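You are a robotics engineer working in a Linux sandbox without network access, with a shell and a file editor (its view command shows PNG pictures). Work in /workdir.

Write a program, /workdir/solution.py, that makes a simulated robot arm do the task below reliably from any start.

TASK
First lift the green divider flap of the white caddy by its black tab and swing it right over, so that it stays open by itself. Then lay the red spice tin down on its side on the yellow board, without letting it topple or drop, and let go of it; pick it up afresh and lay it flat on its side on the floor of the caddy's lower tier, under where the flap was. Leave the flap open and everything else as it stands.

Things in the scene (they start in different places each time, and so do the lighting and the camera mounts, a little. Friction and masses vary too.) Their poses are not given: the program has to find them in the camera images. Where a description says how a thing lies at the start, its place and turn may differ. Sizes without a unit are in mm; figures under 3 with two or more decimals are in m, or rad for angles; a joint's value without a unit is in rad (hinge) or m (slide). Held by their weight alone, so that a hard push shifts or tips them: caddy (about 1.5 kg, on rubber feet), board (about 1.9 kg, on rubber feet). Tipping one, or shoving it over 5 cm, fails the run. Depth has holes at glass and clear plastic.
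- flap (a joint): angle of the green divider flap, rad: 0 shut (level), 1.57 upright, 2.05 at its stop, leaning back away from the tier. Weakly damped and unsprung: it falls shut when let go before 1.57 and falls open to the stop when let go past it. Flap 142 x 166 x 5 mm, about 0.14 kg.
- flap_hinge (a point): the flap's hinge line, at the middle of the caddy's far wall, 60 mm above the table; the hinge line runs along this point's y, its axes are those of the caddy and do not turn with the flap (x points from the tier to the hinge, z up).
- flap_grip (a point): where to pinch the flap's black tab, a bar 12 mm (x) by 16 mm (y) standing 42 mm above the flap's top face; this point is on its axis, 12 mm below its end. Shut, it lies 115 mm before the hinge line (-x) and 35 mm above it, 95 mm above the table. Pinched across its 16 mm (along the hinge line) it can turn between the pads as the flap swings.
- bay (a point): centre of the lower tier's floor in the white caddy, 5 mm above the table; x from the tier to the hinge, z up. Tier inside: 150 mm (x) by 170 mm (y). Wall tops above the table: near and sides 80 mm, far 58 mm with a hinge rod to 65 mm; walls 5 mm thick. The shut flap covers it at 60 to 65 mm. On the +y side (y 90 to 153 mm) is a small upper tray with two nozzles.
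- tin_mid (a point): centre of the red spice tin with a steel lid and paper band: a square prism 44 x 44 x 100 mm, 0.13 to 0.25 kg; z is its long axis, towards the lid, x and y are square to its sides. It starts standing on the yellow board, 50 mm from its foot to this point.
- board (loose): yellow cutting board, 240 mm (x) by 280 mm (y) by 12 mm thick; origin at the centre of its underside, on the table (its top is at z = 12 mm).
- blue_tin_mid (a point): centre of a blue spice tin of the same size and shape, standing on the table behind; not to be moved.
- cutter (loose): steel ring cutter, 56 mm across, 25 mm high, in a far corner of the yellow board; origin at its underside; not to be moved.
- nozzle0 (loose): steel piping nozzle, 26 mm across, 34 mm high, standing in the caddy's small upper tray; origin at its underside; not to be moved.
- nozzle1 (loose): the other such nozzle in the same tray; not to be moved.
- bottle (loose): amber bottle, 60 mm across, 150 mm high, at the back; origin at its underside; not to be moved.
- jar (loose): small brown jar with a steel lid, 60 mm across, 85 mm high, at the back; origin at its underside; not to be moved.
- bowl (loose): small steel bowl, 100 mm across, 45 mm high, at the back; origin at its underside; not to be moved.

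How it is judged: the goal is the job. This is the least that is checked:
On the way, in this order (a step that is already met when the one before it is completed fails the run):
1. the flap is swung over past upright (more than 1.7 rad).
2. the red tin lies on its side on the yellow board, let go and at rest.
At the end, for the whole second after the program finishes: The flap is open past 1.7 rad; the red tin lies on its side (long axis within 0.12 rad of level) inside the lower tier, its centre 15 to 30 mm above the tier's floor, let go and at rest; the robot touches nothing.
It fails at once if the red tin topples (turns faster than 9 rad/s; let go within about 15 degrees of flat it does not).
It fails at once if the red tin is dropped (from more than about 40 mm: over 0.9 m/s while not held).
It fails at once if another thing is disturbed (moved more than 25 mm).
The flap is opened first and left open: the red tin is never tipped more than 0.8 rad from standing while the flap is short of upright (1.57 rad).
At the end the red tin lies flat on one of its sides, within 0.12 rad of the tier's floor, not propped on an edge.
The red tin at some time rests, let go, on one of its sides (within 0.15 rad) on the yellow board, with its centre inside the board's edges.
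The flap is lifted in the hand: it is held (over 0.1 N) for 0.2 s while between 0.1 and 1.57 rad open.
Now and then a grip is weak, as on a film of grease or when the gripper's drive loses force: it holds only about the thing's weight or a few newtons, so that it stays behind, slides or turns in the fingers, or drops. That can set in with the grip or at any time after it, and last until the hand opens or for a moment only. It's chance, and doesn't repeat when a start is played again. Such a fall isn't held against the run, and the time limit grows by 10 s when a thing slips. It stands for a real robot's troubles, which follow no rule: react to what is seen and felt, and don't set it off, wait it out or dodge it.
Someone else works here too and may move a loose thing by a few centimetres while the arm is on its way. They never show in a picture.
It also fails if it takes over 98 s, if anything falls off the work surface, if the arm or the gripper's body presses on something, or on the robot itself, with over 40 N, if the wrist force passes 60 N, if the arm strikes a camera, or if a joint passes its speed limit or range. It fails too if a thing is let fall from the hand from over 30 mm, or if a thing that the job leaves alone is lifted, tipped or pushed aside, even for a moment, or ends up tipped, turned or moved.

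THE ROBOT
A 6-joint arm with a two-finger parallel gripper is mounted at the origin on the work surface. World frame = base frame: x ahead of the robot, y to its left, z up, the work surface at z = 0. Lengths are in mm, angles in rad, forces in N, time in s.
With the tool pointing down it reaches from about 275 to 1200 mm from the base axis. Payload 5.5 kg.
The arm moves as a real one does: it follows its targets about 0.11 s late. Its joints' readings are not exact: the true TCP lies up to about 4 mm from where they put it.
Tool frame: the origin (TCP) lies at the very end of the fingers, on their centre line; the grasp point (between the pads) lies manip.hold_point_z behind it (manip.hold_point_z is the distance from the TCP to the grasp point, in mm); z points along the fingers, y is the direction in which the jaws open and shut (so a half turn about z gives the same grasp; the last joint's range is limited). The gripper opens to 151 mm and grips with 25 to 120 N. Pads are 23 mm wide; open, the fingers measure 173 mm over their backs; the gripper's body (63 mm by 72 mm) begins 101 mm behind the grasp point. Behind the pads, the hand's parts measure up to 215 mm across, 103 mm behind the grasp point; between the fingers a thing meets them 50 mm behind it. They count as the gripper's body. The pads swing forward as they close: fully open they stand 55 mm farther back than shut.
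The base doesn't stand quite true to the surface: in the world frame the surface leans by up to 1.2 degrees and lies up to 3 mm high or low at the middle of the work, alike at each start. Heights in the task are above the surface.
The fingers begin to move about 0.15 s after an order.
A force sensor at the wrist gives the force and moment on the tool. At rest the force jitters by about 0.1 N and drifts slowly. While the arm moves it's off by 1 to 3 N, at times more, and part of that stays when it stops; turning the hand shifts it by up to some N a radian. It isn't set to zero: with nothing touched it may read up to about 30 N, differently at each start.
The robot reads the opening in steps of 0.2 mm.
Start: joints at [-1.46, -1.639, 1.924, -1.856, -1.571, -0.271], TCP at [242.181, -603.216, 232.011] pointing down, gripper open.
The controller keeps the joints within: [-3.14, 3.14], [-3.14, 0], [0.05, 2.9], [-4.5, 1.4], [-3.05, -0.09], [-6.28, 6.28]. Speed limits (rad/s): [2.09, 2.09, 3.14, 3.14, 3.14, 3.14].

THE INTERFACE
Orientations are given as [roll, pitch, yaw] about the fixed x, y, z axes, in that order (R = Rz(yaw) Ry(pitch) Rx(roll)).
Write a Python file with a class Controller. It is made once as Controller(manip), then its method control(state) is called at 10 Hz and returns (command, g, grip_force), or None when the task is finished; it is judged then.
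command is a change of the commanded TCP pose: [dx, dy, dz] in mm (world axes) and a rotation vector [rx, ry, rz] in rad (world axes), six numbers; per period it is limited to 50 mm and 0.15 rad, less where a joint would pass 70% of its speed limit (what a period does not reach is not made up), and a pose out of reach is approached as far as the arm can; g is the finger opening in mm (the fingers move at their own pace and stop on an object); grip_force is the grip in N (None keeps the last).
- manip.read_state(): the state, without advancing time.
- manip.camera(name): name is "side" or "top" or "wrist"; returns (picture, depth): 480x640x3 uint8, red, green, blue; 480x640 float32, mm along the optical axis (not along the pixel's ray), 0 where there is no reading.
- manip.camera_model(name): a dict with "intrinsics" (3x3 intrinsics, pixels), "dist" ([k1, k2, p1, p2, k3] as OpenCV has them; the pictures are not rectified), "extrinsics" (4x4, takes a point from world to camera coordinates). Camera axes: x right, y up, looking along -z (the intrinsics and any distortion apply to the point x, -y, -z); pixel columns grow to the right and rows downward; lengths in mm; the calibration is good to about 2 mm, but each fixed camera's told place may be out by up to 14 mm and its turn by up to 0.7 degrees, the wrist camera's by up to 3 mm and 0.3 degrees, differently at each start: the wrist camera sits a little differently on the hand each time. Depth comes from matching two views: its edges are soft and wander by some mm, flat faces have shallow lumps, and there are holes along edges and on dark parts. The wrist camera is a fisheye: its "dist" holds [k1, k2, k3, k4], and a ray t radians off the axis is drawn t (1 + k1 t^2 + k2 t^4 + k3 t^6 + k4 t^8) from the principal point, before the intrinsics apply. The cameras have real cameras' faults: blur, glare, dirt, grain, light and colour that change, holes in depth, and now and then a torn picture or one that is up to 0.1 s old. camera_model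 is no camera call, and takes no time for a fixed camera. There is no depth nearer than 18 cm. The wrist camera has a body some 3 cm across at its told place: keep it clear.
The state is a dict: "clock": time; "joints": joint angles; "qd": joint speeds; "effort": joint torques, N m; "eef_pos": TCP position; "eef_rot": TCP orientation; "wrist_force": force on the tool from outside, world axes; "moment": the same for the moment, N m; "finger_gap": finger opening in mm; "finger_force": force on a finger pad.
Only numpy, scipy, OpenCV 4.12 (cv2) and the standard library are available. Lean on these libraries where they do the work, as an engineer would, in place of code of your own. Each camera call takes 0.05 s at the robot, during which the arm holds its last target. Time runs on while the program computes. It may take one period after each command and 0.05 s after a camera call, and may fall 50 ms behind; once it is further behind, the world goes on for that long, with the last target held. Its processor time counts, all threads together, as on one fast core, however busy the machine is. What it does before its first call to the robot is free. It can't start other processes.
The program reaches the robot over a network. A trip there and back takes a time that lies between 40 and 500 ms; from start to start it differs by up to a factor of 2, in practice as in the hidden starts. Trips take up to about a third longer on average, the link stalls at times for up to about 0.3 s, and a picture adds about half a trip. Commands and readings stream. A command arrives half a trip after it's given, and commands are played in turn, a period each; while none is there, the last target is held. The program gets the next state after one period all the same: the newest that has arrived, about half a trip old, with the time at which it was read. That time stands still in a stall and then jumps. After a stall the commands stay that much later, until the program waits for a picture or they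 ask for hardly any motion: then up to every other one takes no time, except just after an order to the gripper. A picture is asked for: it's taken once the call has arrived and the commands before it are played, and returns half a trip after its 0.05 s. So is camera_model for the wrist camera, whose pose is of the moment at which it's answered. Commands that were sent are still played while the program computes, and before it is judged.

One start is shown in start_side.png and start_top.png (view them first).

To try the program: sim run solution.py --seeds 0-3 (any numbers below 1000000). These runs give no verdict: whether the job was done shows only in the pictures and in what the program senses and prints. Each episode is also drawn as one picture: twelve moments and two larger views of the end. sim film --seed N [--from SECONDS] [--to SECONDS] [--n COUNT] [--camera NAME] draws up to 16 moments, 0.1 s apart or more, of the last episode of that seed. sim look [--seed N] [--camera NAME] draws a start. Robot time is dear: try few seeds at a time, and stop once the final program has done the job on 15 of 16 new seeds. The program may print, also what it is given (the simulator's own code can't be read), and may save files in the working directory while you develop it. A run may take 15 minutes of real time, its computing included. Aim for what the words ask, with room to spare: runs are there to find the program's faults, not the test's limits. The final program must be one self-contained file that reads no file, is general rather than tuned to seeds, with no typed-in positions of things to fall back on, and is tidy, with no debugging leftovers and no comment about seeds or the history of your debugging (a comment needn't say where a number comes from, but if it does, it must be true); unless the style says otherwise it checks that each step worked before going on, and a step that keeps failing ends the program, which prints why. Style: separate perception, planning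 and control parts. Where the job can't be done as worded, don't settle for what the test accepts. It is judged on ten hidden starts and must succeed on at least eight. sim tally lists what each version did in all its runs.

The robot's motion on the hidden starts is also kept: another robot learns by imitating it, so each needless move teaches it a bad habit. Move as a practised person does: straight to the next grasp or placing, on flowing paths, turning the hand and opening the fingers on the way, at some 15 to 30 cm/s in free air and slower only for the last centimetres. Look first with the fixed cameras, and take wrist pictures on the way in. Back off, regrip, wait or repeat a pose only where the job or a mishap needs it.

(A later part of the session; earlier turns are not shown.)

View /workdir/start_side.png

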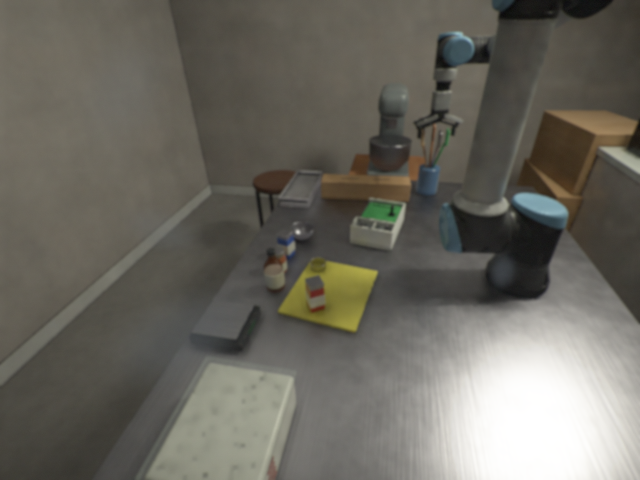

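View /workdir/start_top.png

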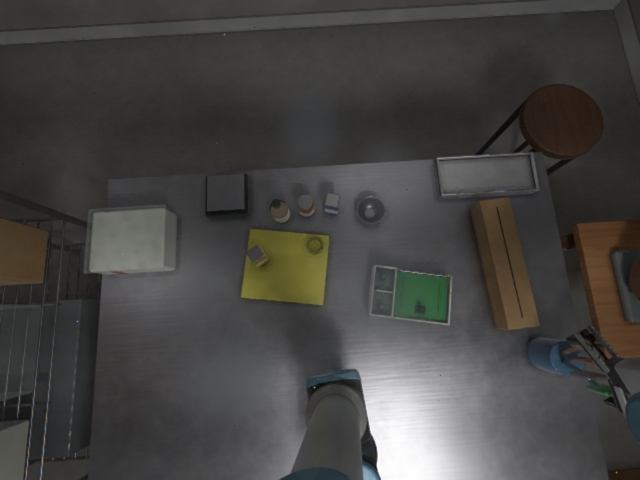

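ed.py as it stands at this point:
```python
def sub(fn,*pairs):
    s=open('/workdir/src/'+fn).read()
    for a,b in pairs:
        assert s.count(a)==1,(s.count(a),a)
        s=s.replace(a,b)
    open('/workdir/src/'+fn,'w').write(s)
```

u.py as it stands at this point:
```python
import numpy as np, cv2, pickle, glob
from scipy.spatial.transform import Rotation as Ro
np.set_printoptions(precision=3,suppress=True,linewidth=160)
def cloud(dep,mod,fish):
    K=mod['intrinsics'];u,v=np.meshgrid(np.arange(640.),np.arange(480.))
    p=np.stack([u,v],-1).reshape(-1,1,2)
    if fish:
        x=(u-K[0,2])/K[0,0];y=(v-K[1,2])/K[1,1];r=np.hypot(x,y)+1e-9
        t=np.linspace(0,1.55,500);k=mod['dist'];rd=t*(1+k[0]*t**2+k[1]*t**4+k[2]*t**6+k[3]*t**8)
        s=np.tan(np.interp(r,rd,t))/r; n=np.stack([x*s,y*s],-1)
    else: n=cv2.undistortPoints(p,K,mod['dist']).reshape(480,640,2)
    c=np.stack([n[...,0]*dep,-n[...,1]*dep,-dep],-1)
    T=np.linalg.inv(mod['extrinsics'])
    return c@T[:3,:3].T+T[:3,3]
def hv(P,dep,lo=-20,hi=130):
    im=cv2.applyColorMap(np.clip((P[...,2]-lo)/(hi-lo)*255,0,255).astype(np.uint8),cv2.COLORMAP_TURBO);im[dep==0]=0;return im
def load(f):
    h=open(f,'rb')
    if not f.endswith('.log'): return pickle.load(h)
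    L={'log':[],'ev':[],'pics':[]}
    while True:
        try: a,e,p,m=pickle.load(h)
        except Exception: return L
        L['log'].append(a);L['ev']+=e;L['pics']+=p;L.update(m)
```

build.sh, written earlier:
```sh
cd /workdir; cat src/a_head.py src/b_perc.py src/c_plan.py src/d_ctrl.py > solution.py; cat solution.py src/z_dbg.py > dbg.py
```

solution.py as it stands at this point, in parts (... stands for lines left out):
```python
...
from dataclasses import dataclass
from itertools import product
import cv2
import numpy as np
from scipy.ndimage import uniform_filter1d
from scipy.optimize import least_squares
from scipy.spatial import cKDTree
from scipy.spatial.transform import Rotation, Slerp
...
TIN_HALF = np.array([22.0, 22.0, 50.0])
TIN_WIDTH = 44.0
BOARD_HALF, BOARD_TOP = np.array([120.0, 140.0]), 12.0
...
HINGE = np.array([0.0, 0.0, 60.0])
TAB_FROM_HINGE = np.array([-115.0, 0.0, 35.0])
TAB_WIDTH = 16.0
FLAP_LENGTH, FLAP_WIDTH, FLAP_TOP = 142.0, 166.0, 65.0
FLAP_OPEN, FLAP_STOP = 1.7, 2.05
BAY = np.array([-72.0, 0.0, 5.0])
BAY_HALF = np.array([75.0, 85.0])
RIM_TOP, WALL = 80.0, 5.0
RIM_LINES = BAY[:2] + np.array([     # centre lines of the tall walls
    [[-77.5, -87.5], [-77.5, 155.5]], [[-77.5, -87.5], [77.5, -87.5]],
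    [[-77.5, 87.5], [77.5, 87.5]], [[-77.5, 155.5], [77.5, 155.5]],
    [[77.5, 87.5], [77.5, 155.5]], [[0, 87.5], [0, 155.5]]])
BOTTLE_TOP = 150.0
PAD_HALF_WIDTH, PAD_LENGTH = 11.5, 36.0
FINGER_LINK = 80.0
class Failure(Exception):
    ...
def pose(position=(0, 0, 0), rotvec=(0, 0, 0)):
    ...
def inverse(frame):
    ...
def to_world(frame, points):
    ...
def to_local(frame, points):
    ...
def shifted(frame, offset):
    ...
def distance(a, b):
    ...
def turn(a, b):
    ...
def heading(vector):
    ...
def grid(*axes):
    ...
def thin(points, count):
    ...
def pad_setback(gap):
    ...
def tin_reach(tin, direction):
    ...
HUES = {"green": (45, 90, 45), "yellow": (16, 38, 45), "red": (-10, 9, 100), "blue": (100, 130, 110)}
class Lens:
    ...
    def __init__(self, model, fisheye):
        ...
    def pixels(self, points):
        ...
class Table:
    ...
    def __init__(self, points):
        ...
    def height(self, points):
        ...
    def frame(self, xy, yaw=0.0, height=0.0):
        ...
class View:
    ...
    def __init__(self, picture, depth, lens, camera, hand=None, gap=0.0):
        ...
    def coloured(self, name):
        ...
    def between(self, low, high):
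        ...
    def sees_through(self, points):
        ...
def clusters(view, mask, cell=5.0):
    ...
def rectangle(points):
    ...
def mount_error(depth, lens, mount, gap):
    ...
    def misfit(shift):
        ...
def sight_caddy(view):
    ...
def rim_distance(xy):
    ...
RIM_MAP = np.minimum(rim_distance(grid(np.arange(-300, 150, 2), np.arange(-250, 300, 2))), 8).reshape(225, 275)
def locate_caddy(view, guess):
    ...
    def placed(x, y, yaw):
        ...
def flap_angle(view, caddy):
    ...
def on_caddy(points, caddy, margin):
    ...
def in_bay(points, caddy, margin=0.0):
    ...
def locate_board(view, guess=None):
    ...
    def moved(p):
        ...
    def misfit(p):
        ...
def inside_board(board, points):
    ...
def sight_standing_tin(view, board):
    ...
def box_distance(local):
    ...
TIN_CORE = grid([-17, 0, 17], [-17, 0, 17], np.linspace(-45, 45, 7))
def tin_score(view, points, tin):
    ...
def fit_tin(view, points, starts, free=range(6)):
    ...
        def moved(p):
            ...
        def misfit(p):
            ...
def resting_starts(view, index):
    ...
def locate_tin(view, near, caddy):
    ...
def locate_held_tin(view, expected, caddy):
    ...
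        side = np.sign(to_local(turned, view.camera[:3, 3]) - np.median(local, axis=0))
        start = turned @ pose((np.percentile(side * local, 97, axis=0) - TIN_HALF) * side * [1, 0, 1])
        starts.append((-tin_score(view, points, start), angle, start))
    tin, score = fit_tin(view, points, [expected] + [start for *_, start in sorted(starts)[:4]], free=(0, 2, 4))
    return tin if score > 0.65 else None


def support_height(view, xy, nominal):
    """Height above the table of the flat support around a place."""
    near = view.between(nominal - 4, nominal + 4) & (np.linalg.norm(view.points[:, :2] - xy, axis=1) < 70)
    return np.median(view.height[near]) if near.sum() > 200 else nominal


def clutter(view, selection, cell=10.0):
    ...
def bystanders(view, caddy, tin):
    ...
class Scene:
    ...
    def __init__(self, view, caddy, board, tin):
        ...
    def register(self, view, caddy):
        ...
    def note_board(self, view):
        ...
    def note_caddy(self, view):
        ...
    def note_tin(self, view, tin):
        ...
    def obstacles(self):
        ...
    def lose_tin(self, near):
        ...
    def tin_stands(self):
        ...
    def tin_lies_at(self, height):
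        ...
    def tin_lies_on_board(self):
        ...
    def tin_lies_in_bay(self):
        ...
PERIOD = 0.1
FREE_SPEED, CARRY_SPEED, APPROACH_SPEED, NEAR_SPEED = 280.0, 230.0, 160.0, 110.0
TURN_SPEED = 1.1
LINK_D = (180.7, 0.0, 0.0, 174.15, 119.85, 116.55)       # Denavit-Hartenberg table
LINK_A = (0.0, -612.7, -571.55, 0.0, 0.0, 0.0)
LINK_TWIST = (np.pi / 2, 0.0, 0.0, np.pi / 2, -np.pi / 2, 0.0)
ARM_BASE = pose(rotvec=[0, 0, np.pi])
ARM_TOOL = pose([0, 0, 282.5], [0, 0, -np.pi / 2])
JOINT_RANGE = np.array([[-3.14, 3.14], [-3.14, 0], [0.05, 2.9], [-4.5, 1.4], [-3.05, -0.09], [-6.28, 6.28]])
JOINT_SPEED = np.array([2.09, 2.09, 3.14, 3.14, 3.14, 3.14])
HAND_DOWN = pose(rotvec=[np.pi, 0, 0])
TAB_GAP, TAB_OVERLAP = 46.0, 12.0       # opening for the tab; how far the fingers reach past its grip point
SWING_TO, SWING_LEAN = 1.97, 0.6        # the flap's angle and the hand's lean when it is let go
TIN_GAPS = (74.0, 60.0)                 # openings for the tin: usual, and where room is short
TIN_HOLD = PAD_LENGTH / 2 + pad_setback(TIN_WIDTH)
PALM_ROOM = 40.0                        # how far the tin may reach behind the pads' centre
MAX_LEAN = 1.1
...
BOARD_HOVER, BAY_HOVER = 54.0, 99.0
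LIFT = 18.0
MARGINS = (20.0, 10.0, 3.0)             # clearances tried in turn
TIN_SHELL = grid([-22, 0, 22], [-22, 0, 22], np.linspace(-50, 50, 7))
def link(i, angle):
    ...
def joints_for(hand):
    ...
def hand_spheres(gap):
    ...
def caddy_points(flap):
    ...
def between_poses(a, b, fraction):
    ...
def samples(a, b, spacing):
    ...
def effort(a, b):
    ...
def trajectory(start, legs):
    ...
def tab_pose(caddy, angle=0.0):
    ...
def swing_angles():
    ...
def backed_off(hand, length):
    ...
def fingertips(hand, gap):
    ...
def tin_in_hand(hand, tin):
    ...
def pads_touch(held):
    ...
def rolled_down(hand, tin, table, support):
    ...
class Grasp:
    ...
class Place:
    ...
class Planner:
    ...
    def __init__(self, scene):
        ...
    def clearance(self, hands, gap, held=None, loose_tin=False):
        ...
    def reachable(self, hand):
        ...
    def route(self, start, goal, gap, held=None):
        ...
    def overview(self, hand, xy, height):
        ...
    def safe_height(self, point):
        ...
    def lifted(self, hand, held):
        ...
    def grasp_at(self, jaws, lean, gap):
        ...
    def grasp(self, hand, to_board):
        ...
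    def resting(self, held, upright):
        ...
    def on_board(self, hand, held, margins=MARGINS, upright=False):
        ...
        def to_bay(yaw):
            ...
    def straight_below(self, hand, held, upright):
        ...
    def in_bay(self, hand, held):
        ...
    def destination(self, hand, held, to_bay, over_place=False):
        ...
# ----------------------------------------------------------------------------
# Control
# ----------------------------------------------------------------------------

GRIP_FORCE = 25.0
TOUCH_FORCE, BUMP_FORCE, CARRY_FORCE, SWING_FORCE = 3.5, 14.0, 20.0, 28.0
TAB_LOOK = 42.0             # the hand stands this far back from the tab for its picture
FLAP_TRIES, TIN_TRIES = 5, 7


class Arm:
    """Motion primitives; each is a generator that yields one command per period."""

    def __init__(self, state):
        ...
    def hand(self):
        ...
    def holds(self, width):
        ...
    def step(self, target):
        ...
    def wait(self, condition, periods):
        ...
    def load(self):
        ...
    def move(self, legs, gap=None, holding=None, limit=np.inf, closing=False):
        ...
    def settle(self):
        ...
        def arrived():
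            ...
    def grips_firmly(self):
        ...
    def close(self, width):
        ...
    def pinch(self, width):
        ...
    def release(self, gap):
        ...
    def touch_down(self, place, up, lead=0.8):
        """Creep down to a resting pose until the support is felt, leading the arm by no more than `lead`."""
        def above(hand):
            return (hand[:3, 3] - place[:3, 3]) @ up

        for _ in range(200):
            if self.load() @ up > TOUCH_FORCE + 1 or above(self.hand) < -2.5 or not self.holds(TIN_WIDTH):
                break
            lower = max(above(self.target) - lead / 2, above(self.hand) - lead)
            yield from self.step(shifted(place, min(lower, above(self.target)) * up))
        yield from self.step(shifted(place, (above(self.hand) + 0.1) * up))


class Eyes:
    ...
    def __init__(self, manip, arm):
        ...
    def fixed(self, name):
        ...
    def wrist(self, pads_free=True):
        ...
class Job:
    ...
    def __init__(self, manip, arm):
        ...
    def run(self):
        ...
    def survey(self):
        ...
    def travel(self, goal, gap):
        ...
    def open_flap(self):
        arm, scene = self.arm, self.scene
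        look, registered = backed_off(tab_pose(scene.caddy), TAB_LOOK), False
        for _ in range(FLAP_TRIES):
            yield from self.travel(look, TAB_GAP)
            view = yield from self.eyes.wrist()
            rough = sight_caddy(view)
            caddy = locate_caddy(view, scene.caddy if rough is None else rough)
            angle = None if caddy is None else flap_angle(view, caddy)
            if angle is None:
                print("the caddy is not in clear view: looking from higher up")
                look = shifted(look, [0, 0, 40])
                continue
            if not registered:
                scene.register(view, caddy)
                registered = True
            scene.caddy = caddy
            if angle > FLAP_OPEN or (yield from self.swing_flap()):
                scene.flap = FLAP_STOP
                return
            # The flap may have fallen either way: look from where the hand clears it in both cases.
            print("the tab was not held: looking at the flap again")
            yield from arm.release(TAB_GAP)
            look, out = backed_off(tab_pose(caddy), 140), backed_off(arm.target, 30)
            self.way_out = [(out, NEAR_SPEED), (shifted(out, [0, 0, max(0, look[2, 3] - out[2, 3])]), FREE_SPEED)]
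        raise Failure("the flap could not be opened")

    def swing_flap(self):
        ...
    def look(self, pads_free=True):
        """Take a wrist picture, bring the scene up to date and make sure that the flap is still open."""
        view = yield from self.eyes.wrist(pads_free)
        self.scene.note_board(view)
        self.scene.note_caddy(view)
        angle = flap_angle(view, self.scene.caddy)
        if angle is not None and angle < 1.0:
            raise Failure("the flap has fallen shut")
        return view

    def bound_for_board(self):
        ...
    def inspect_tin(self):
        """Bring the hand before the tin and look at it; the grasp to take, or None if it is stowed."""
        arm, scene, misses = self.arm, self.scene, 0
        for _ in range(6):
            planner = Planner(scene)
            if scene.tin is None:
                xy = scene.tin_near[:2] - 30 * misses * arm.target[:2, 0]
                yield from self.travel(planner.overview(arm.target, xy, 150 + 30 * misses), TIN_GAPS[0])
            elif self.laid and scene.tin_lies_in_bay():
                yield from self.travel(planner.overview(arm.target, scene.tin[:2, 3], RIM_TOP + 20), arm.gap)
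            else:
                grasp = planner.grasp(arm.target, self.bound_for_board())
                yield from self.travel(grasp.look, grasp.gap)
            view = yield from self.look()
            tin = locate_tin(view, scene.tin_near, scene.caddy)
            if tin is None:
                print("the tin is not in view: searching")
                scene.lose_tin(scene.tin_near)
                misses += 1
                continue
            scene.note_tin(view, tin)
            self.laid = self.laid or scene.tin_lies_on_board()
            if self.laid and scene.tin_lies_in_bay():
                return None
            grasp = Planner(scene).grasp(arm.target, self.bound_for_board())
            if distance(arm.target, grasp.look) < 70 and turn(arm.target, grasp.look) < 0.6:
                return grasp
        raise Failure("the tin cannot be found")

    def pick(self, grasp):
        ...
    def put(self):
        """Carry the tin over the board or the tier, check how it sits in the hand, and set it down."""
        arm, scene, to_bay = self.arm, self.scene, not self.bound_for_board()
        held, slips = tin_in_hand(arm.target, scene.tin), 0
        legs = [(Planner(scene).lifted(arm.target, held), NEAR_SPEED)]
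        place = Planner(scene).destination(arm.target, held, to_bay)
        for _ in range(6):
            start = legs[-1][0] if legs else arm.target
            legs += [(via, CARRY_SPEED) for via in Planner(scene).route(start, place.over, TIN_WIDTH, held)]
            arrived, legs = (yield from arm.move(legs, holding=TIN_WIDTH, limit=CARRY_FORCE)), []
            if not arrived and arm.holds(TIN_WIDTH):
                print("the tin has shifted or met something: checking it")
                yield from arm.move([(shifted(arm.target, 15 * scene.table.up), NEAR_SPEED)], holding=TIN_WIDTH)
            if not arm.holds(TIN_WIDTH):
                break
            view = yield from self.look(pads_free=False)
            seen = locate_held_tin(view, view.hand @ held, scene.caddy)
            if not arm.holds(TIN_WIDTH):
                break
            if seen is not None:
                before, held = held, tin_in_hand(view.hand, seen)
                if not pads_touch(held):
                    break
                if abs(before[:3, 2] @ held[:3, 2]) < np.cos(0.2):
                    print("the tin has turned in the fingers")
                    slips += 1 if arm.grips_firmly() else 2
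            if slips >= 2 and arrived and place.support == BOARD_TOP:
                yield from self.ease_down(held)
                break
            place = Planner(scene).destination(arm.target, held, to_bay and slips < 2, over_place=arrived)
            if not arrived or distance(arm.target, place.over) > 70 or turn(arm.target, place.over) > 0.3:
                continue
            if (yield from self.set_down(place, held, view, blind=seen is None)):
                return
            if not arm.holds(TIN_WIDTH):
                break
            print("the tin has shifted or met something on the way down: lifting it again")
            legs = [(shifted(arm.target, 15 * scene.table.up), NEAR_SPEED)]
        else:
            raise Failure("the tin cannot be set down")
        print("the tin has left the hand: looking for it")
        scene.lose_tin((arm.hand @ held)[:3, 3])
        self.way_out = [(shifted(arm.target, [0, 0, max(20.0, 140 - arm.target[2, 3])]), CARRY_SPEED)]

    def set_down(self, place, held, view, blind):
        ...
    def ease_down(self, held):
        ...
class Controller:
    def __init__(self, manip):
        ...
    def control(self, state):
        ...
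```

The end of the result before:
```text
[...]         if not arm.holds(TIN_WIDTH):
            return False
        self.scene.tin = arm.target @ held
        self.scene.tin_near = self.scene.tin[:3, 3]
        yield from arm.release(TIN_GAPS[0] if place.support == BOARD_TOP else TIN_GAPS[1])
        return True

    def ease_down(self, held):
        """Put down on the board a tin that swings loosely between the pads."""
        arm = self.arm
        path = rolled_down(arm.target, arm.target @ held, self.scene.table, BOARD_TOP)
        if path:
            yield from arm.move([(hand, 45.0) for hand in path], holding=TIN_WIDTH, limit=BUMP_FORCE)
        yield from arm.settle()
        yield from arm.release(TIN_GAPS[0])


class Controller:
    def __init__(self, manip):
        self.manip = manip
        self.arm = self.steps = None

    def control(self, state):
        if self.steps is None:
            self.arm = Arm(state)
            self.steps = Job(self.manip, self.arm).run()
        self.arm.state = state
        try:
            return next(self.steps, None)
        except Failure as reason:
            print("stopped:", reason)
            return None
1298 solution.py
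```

```bash
cd /workdir; python3 - <<'E'
from ed import sub
sub('b_perc.py',('''def support_height(''','''def hand_is_empty(view):
    """Whether the camera looks right through the space between the pads."""
    return view.sees_through(to_world(view.hand, grid([-8, 0, 8], [-8, 8], [-35, -20, -5]))).all()


def support_height('''))
sub('d_ctrl.py',
('''scene.caddy)
            if not arm.holds(TIN_WIDTH):
                break
''','''scene.caddy)
            if not arm.holds(TIN_WIDTH) or (seen is None and hand_is_empty(view)):
                break
'''),
("shifted(place, (above(self.hand) + 0.1) * up))","shifted(place, min(above(self.hand) + 0.1, above(self.target) + lead) * up))"),
("        self.way_out = [(shifted(arm.target, [0, 0, max(20.0, 140 - arm.target[2, 3])]), CARRY_SPEED)]","        rise = max(20.0, SEARCH_HEIGHT - 10 - arm.target[2, 3])\n        self.way_out = [(shifted(arm.target, [0, 0, rise]), CARRY_SPEED)]"),
("yield from self.travel(planner.overview(arm.target, xy, 150 + 30 * misses), TIN_GAPS[0])","yield from self.travel(planner.overview(arm.target, xy, SEARCH_HEIGHT + 30 * misses), TIN_GAPS[0])"),
("FLAP_TRIES, TIN_TRIES","SEARCH_HEIGHT = 150.0       # of the fingertips above the table while a lost tin is looked for\nFLAP_TRIES, TIN_TRIES"),
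)
E
sh build.sh; python3 - <<'E'
import re,collections
s=open('/workdir/solution.py').read();c=collections.Counter(re.findall(r'\w+',s))
print([n for n in re.findall(r'(?:def|class) (\w+)',s)+re.findall(r'\b[A-Z][A-Z_]{2,}\b',s) if c[n]<2], max(map(len,s.split('\n'))))
E
sim run solution.py --seeds 100-107 | grep -v drawn
```

```text
['Controller', 'FLAP_TOP', 'CC_STAT_AREA'] 119
seed 100: ran (28.26 s, 0.47 s of it while the program computed)
  peaks (forces smoothed over 0.04 s; joint_speed as a share of its limit): {'wrist_N': 10.23, 'joint_speed': 0.44}
  printed:
    done: the flap is open and the tin lies in the lower tier
seed 101: ran (25.62 s, 0.57 s of it while the program computed)
  peaks (forces smoothed over 0.04 s; joint_speed as a share of its limit): {'wrist_N': 9.2, 'joint_speed': 0.54}
  printed:
    done: the flap is open and the tin lies in the lower tier
seed 102: ran (29.04 s, 0.61 s of it while the program computed)
  peaks (forces smoothed over 0.04 s; joint_speed as a share of its limit): {'wrist_N': 11.2, 'joint_speed': 0.43}
  printed:
    the tin has shifted or met something: checking it
    done: the flap is open and the tin lies in the lower tier
seed 103: ran (26.72 s, 0.57 s of it while the program computed)
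  peaks (forces smoothed over 0.04 s; joint_speed as a share of its limit): {'wrist_N': 16.48, 'joint_speed': 0.38}
  printed:
    done: the flap is open and the tin lies in the lower tier
seed 104: ran (29.8 s, 0.56 s of it while the program computed)
  peaks (forces smoothed over 0.04 s; joint_speed as a share of its limit): {'wrist_N': 18.33, 'joint_speed': 0.47}
  printed:
    the tin has shifted or met something: checking it
    done: the flap is open and the tin lies in the lower tier
seed 105: ran (28.1 s, 0.48 s of it while the program computed)
  peaks (forces smoothed over 0.04 s; joint_speed as a share of its limit): {'wrist_N': 14.9, 'joint_speed': 0.45}
  printed:
    done: the flap is open and the tin lies in the lower tier
seed 106: ran (28.73 s, 0.47 s of it while the program computed)
  peaks (forces smoothed over 0.04 s; joint_speed as a share of its limit): {'wrist_N': 14.9, 'joint_speed': 0.54}
  printed:
    done: the flap is open and the tin lies in the lower tier
seed 107: ran (28.07 s, 0.38 s of it while the program computed)
  peaks (forces smoothed over 0.04 s; joint_speed as a share of its limit): {'wrist_N': 13.16, 'joint_speed': 0.39}
  printed:
    done: the flap is open and the tin lies in the lower tier
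8 run
```

```bash
cd /workdir; ls -t pics | head -8; python3 -c "
import cv2,glob,numpy as np
t=[cv2.resize(cv2.imread(glob.glob(f'pics/film_*_{s}.png')[0])[675:],(960,360)) for s in range(100,108)]
cv2.imwrite('m.png',np.vstack([np.hstack(t[i:i+2]) for i in range(0,8,2)]))"; sim film --seed 102 --from 11 --to 26 --n 16 --camera wrist; sim film --seed 104 --from 11 --to 26 --n 16 --camera wrist
```

View /workdir/m.png

```text
film_43_107.png
film_43_106.png
film_43_105.png
film_43_104.png
film_43_103.png
film_43_102.png
film_43_101.png
film_43_100.png
picture: /workdir/pics/part_2_102.png
picture: /workdir/pics/part_3_104.png
```

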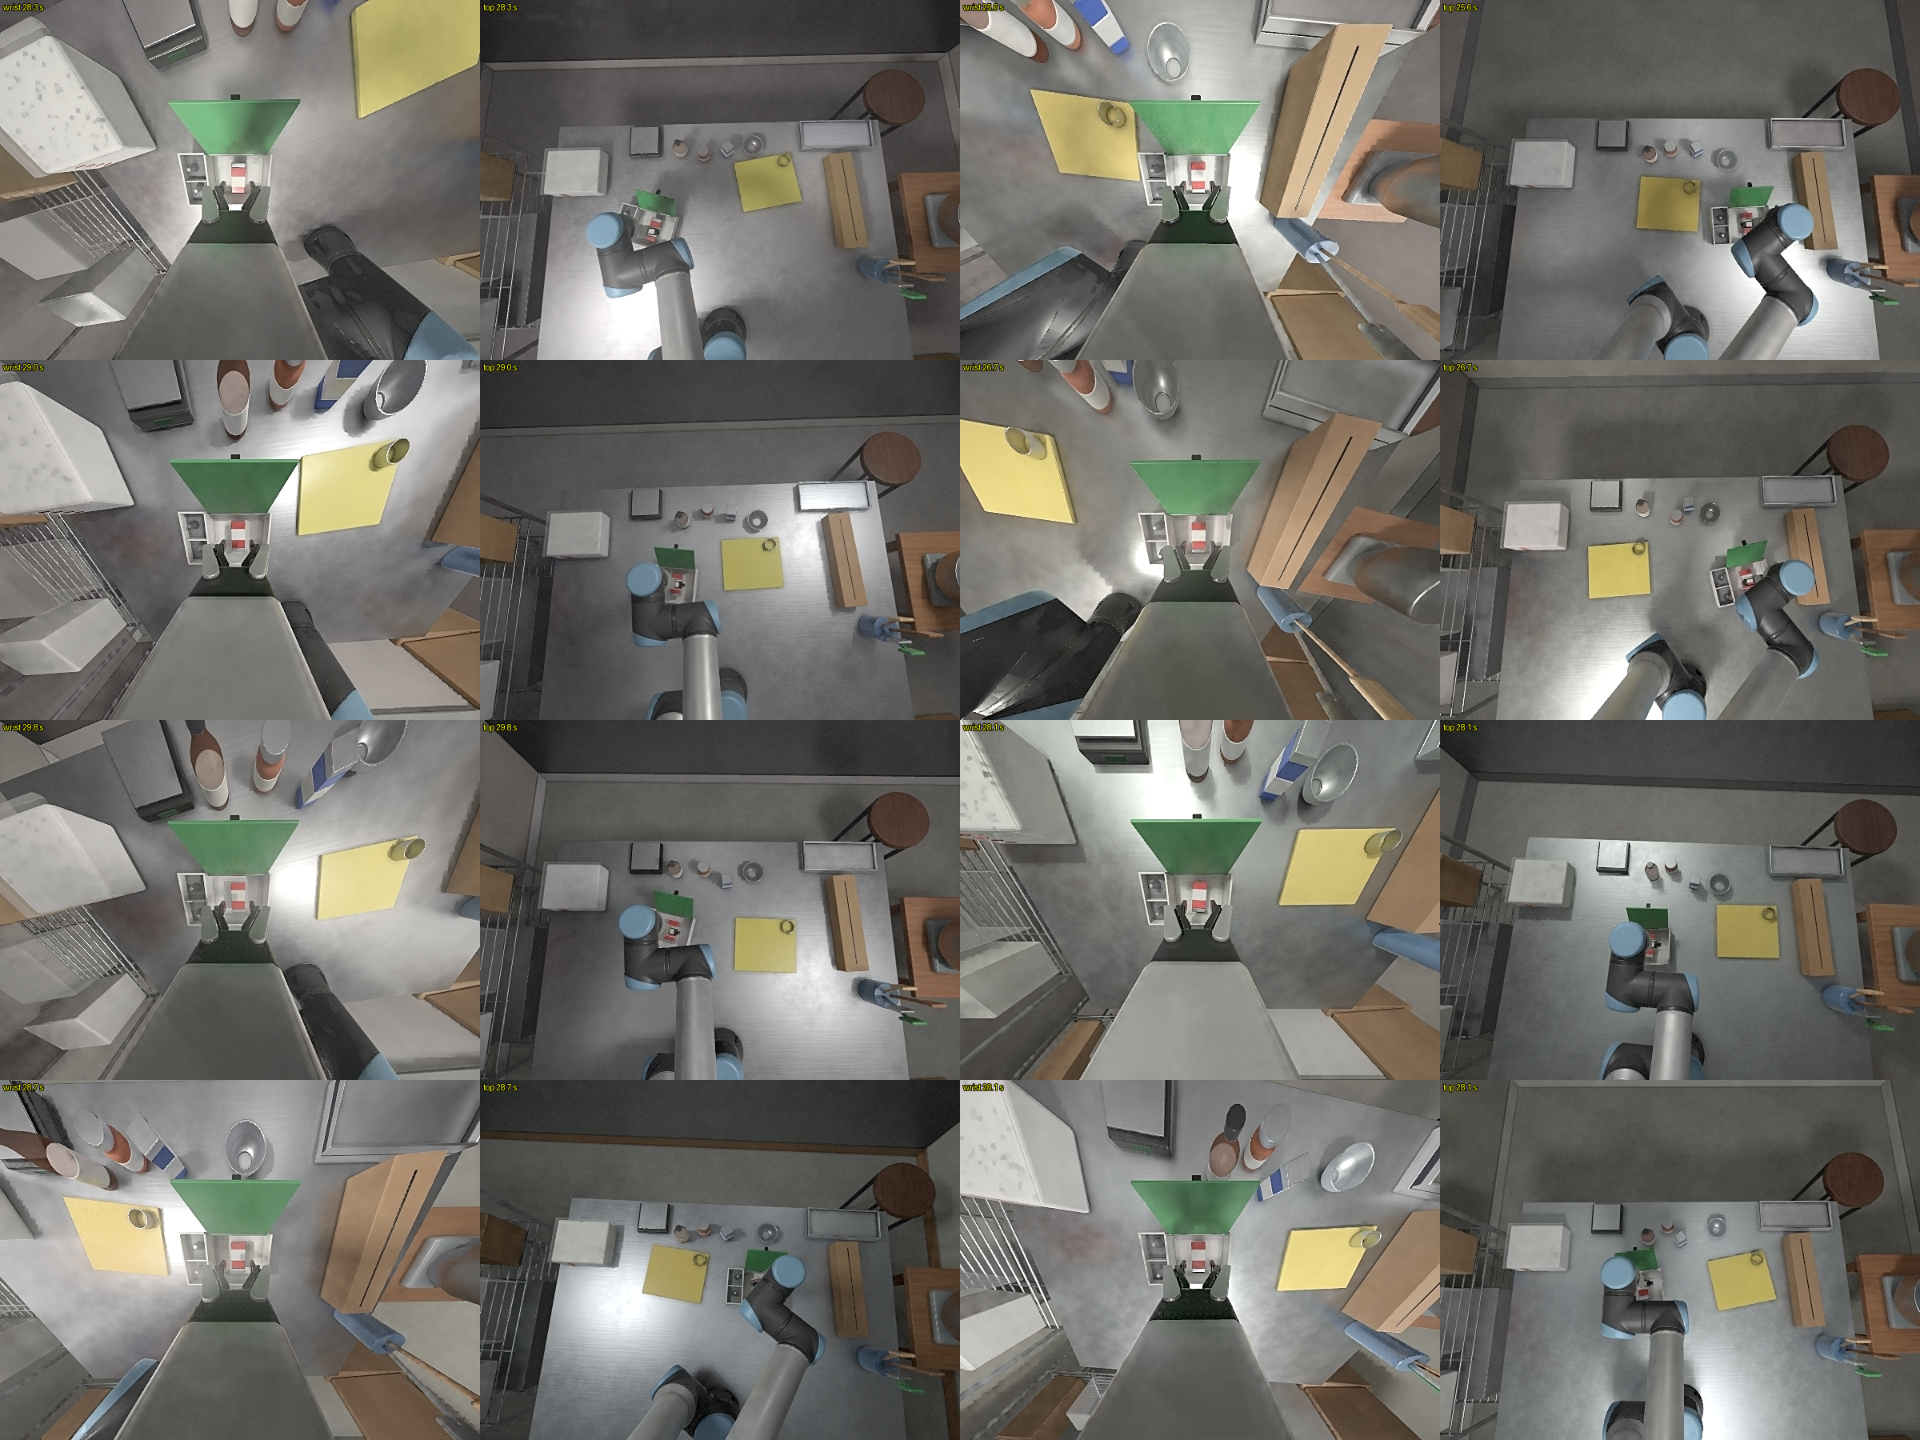

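View /workdir/pics/part_2_102.png

View /workdir/pics/part_3_104.png

```bash
cd /workdir; python3 -c "
from u import *
for f in sorted(glob.glob('data/r_*')):
    L=load(f);on=False;s=[];mx=0
    for st,T,g in L['log']:
        if g!=0: on=False
        elif st['finger_force']>20:
            if not on: f0=st['wrist_force']
            on=True
        if on and st['finger_force']<22: s.append('%.1f:%.1f/%.1f'%(st['clock'],st['finger_force'],st['finger_gap']))
    print(f[7:23],s[:8])
"
```

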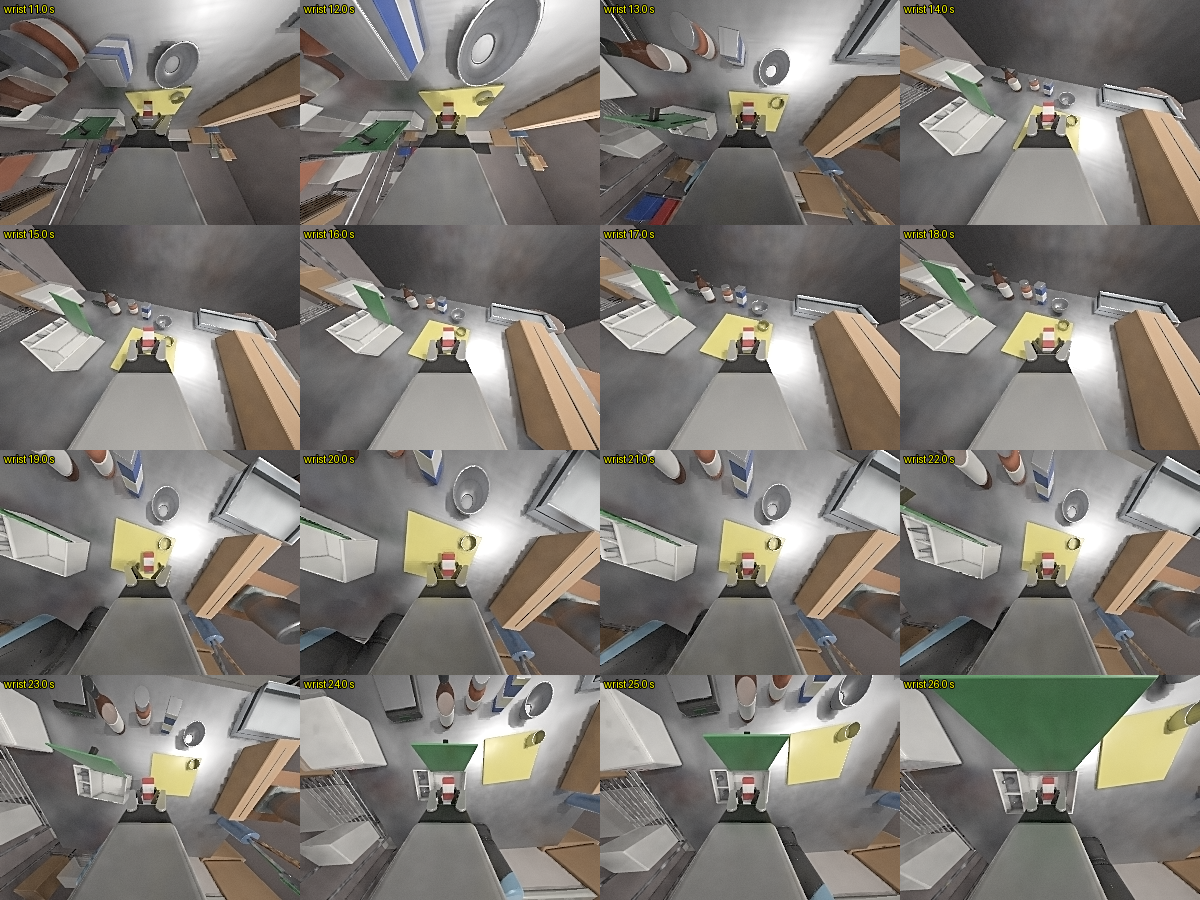

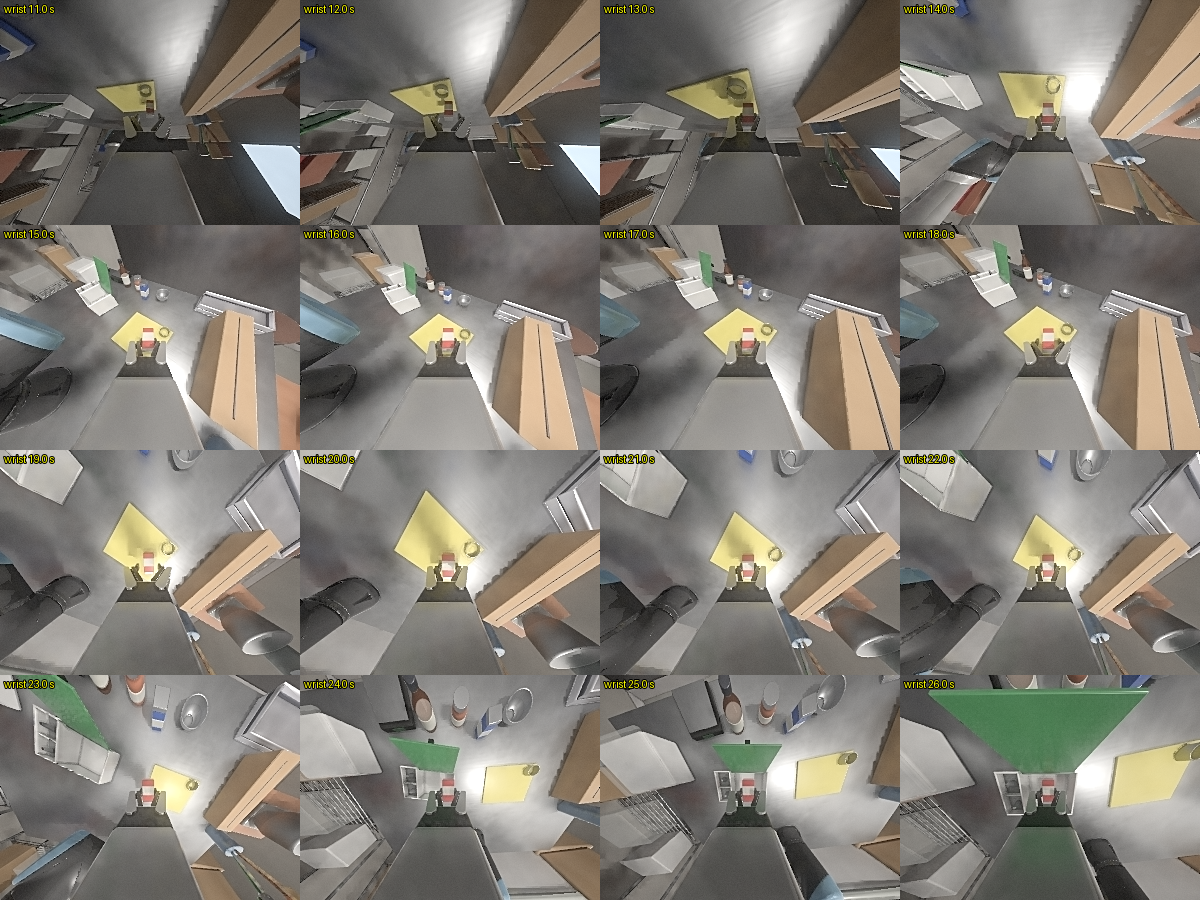

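```text
1799220470_4193. ['16.6:10.8/43.7', '16.6:10.7/43.7', '16.8:10.7/43.7', '16.9:10.7/43.7', '16.9:10.7/43.7']
1799220537_5257. []
1799220538_5252. []
1799220540_5261. []
1799220541_5254. []
1799220568_6700. []
1799220790_10693 []
1799220853_13836 []
1799220936_14662 []
1799220985_15833 []
1799221035_16919 ['23.7:18.1/43.5', '23.8:16.2/43.7', '23.9:16.3/43.7', '23.9:16.4/43.7', '24.1:16.5/43.7']
1799221086_18199 []
1799221122_19259 []
1799221122_19260 []
1799221122_19261 []
1799221122_19264 []
1799221155_20780 []
1799221156_20864 []
1799221156_20867 ['19.6:14.2/43.7', '19.7:10.6/43.7', '19.9:9.4/43.7', '19.9:8.0/43.7']
1799221157_20893 []
1799221265_27882 []
```

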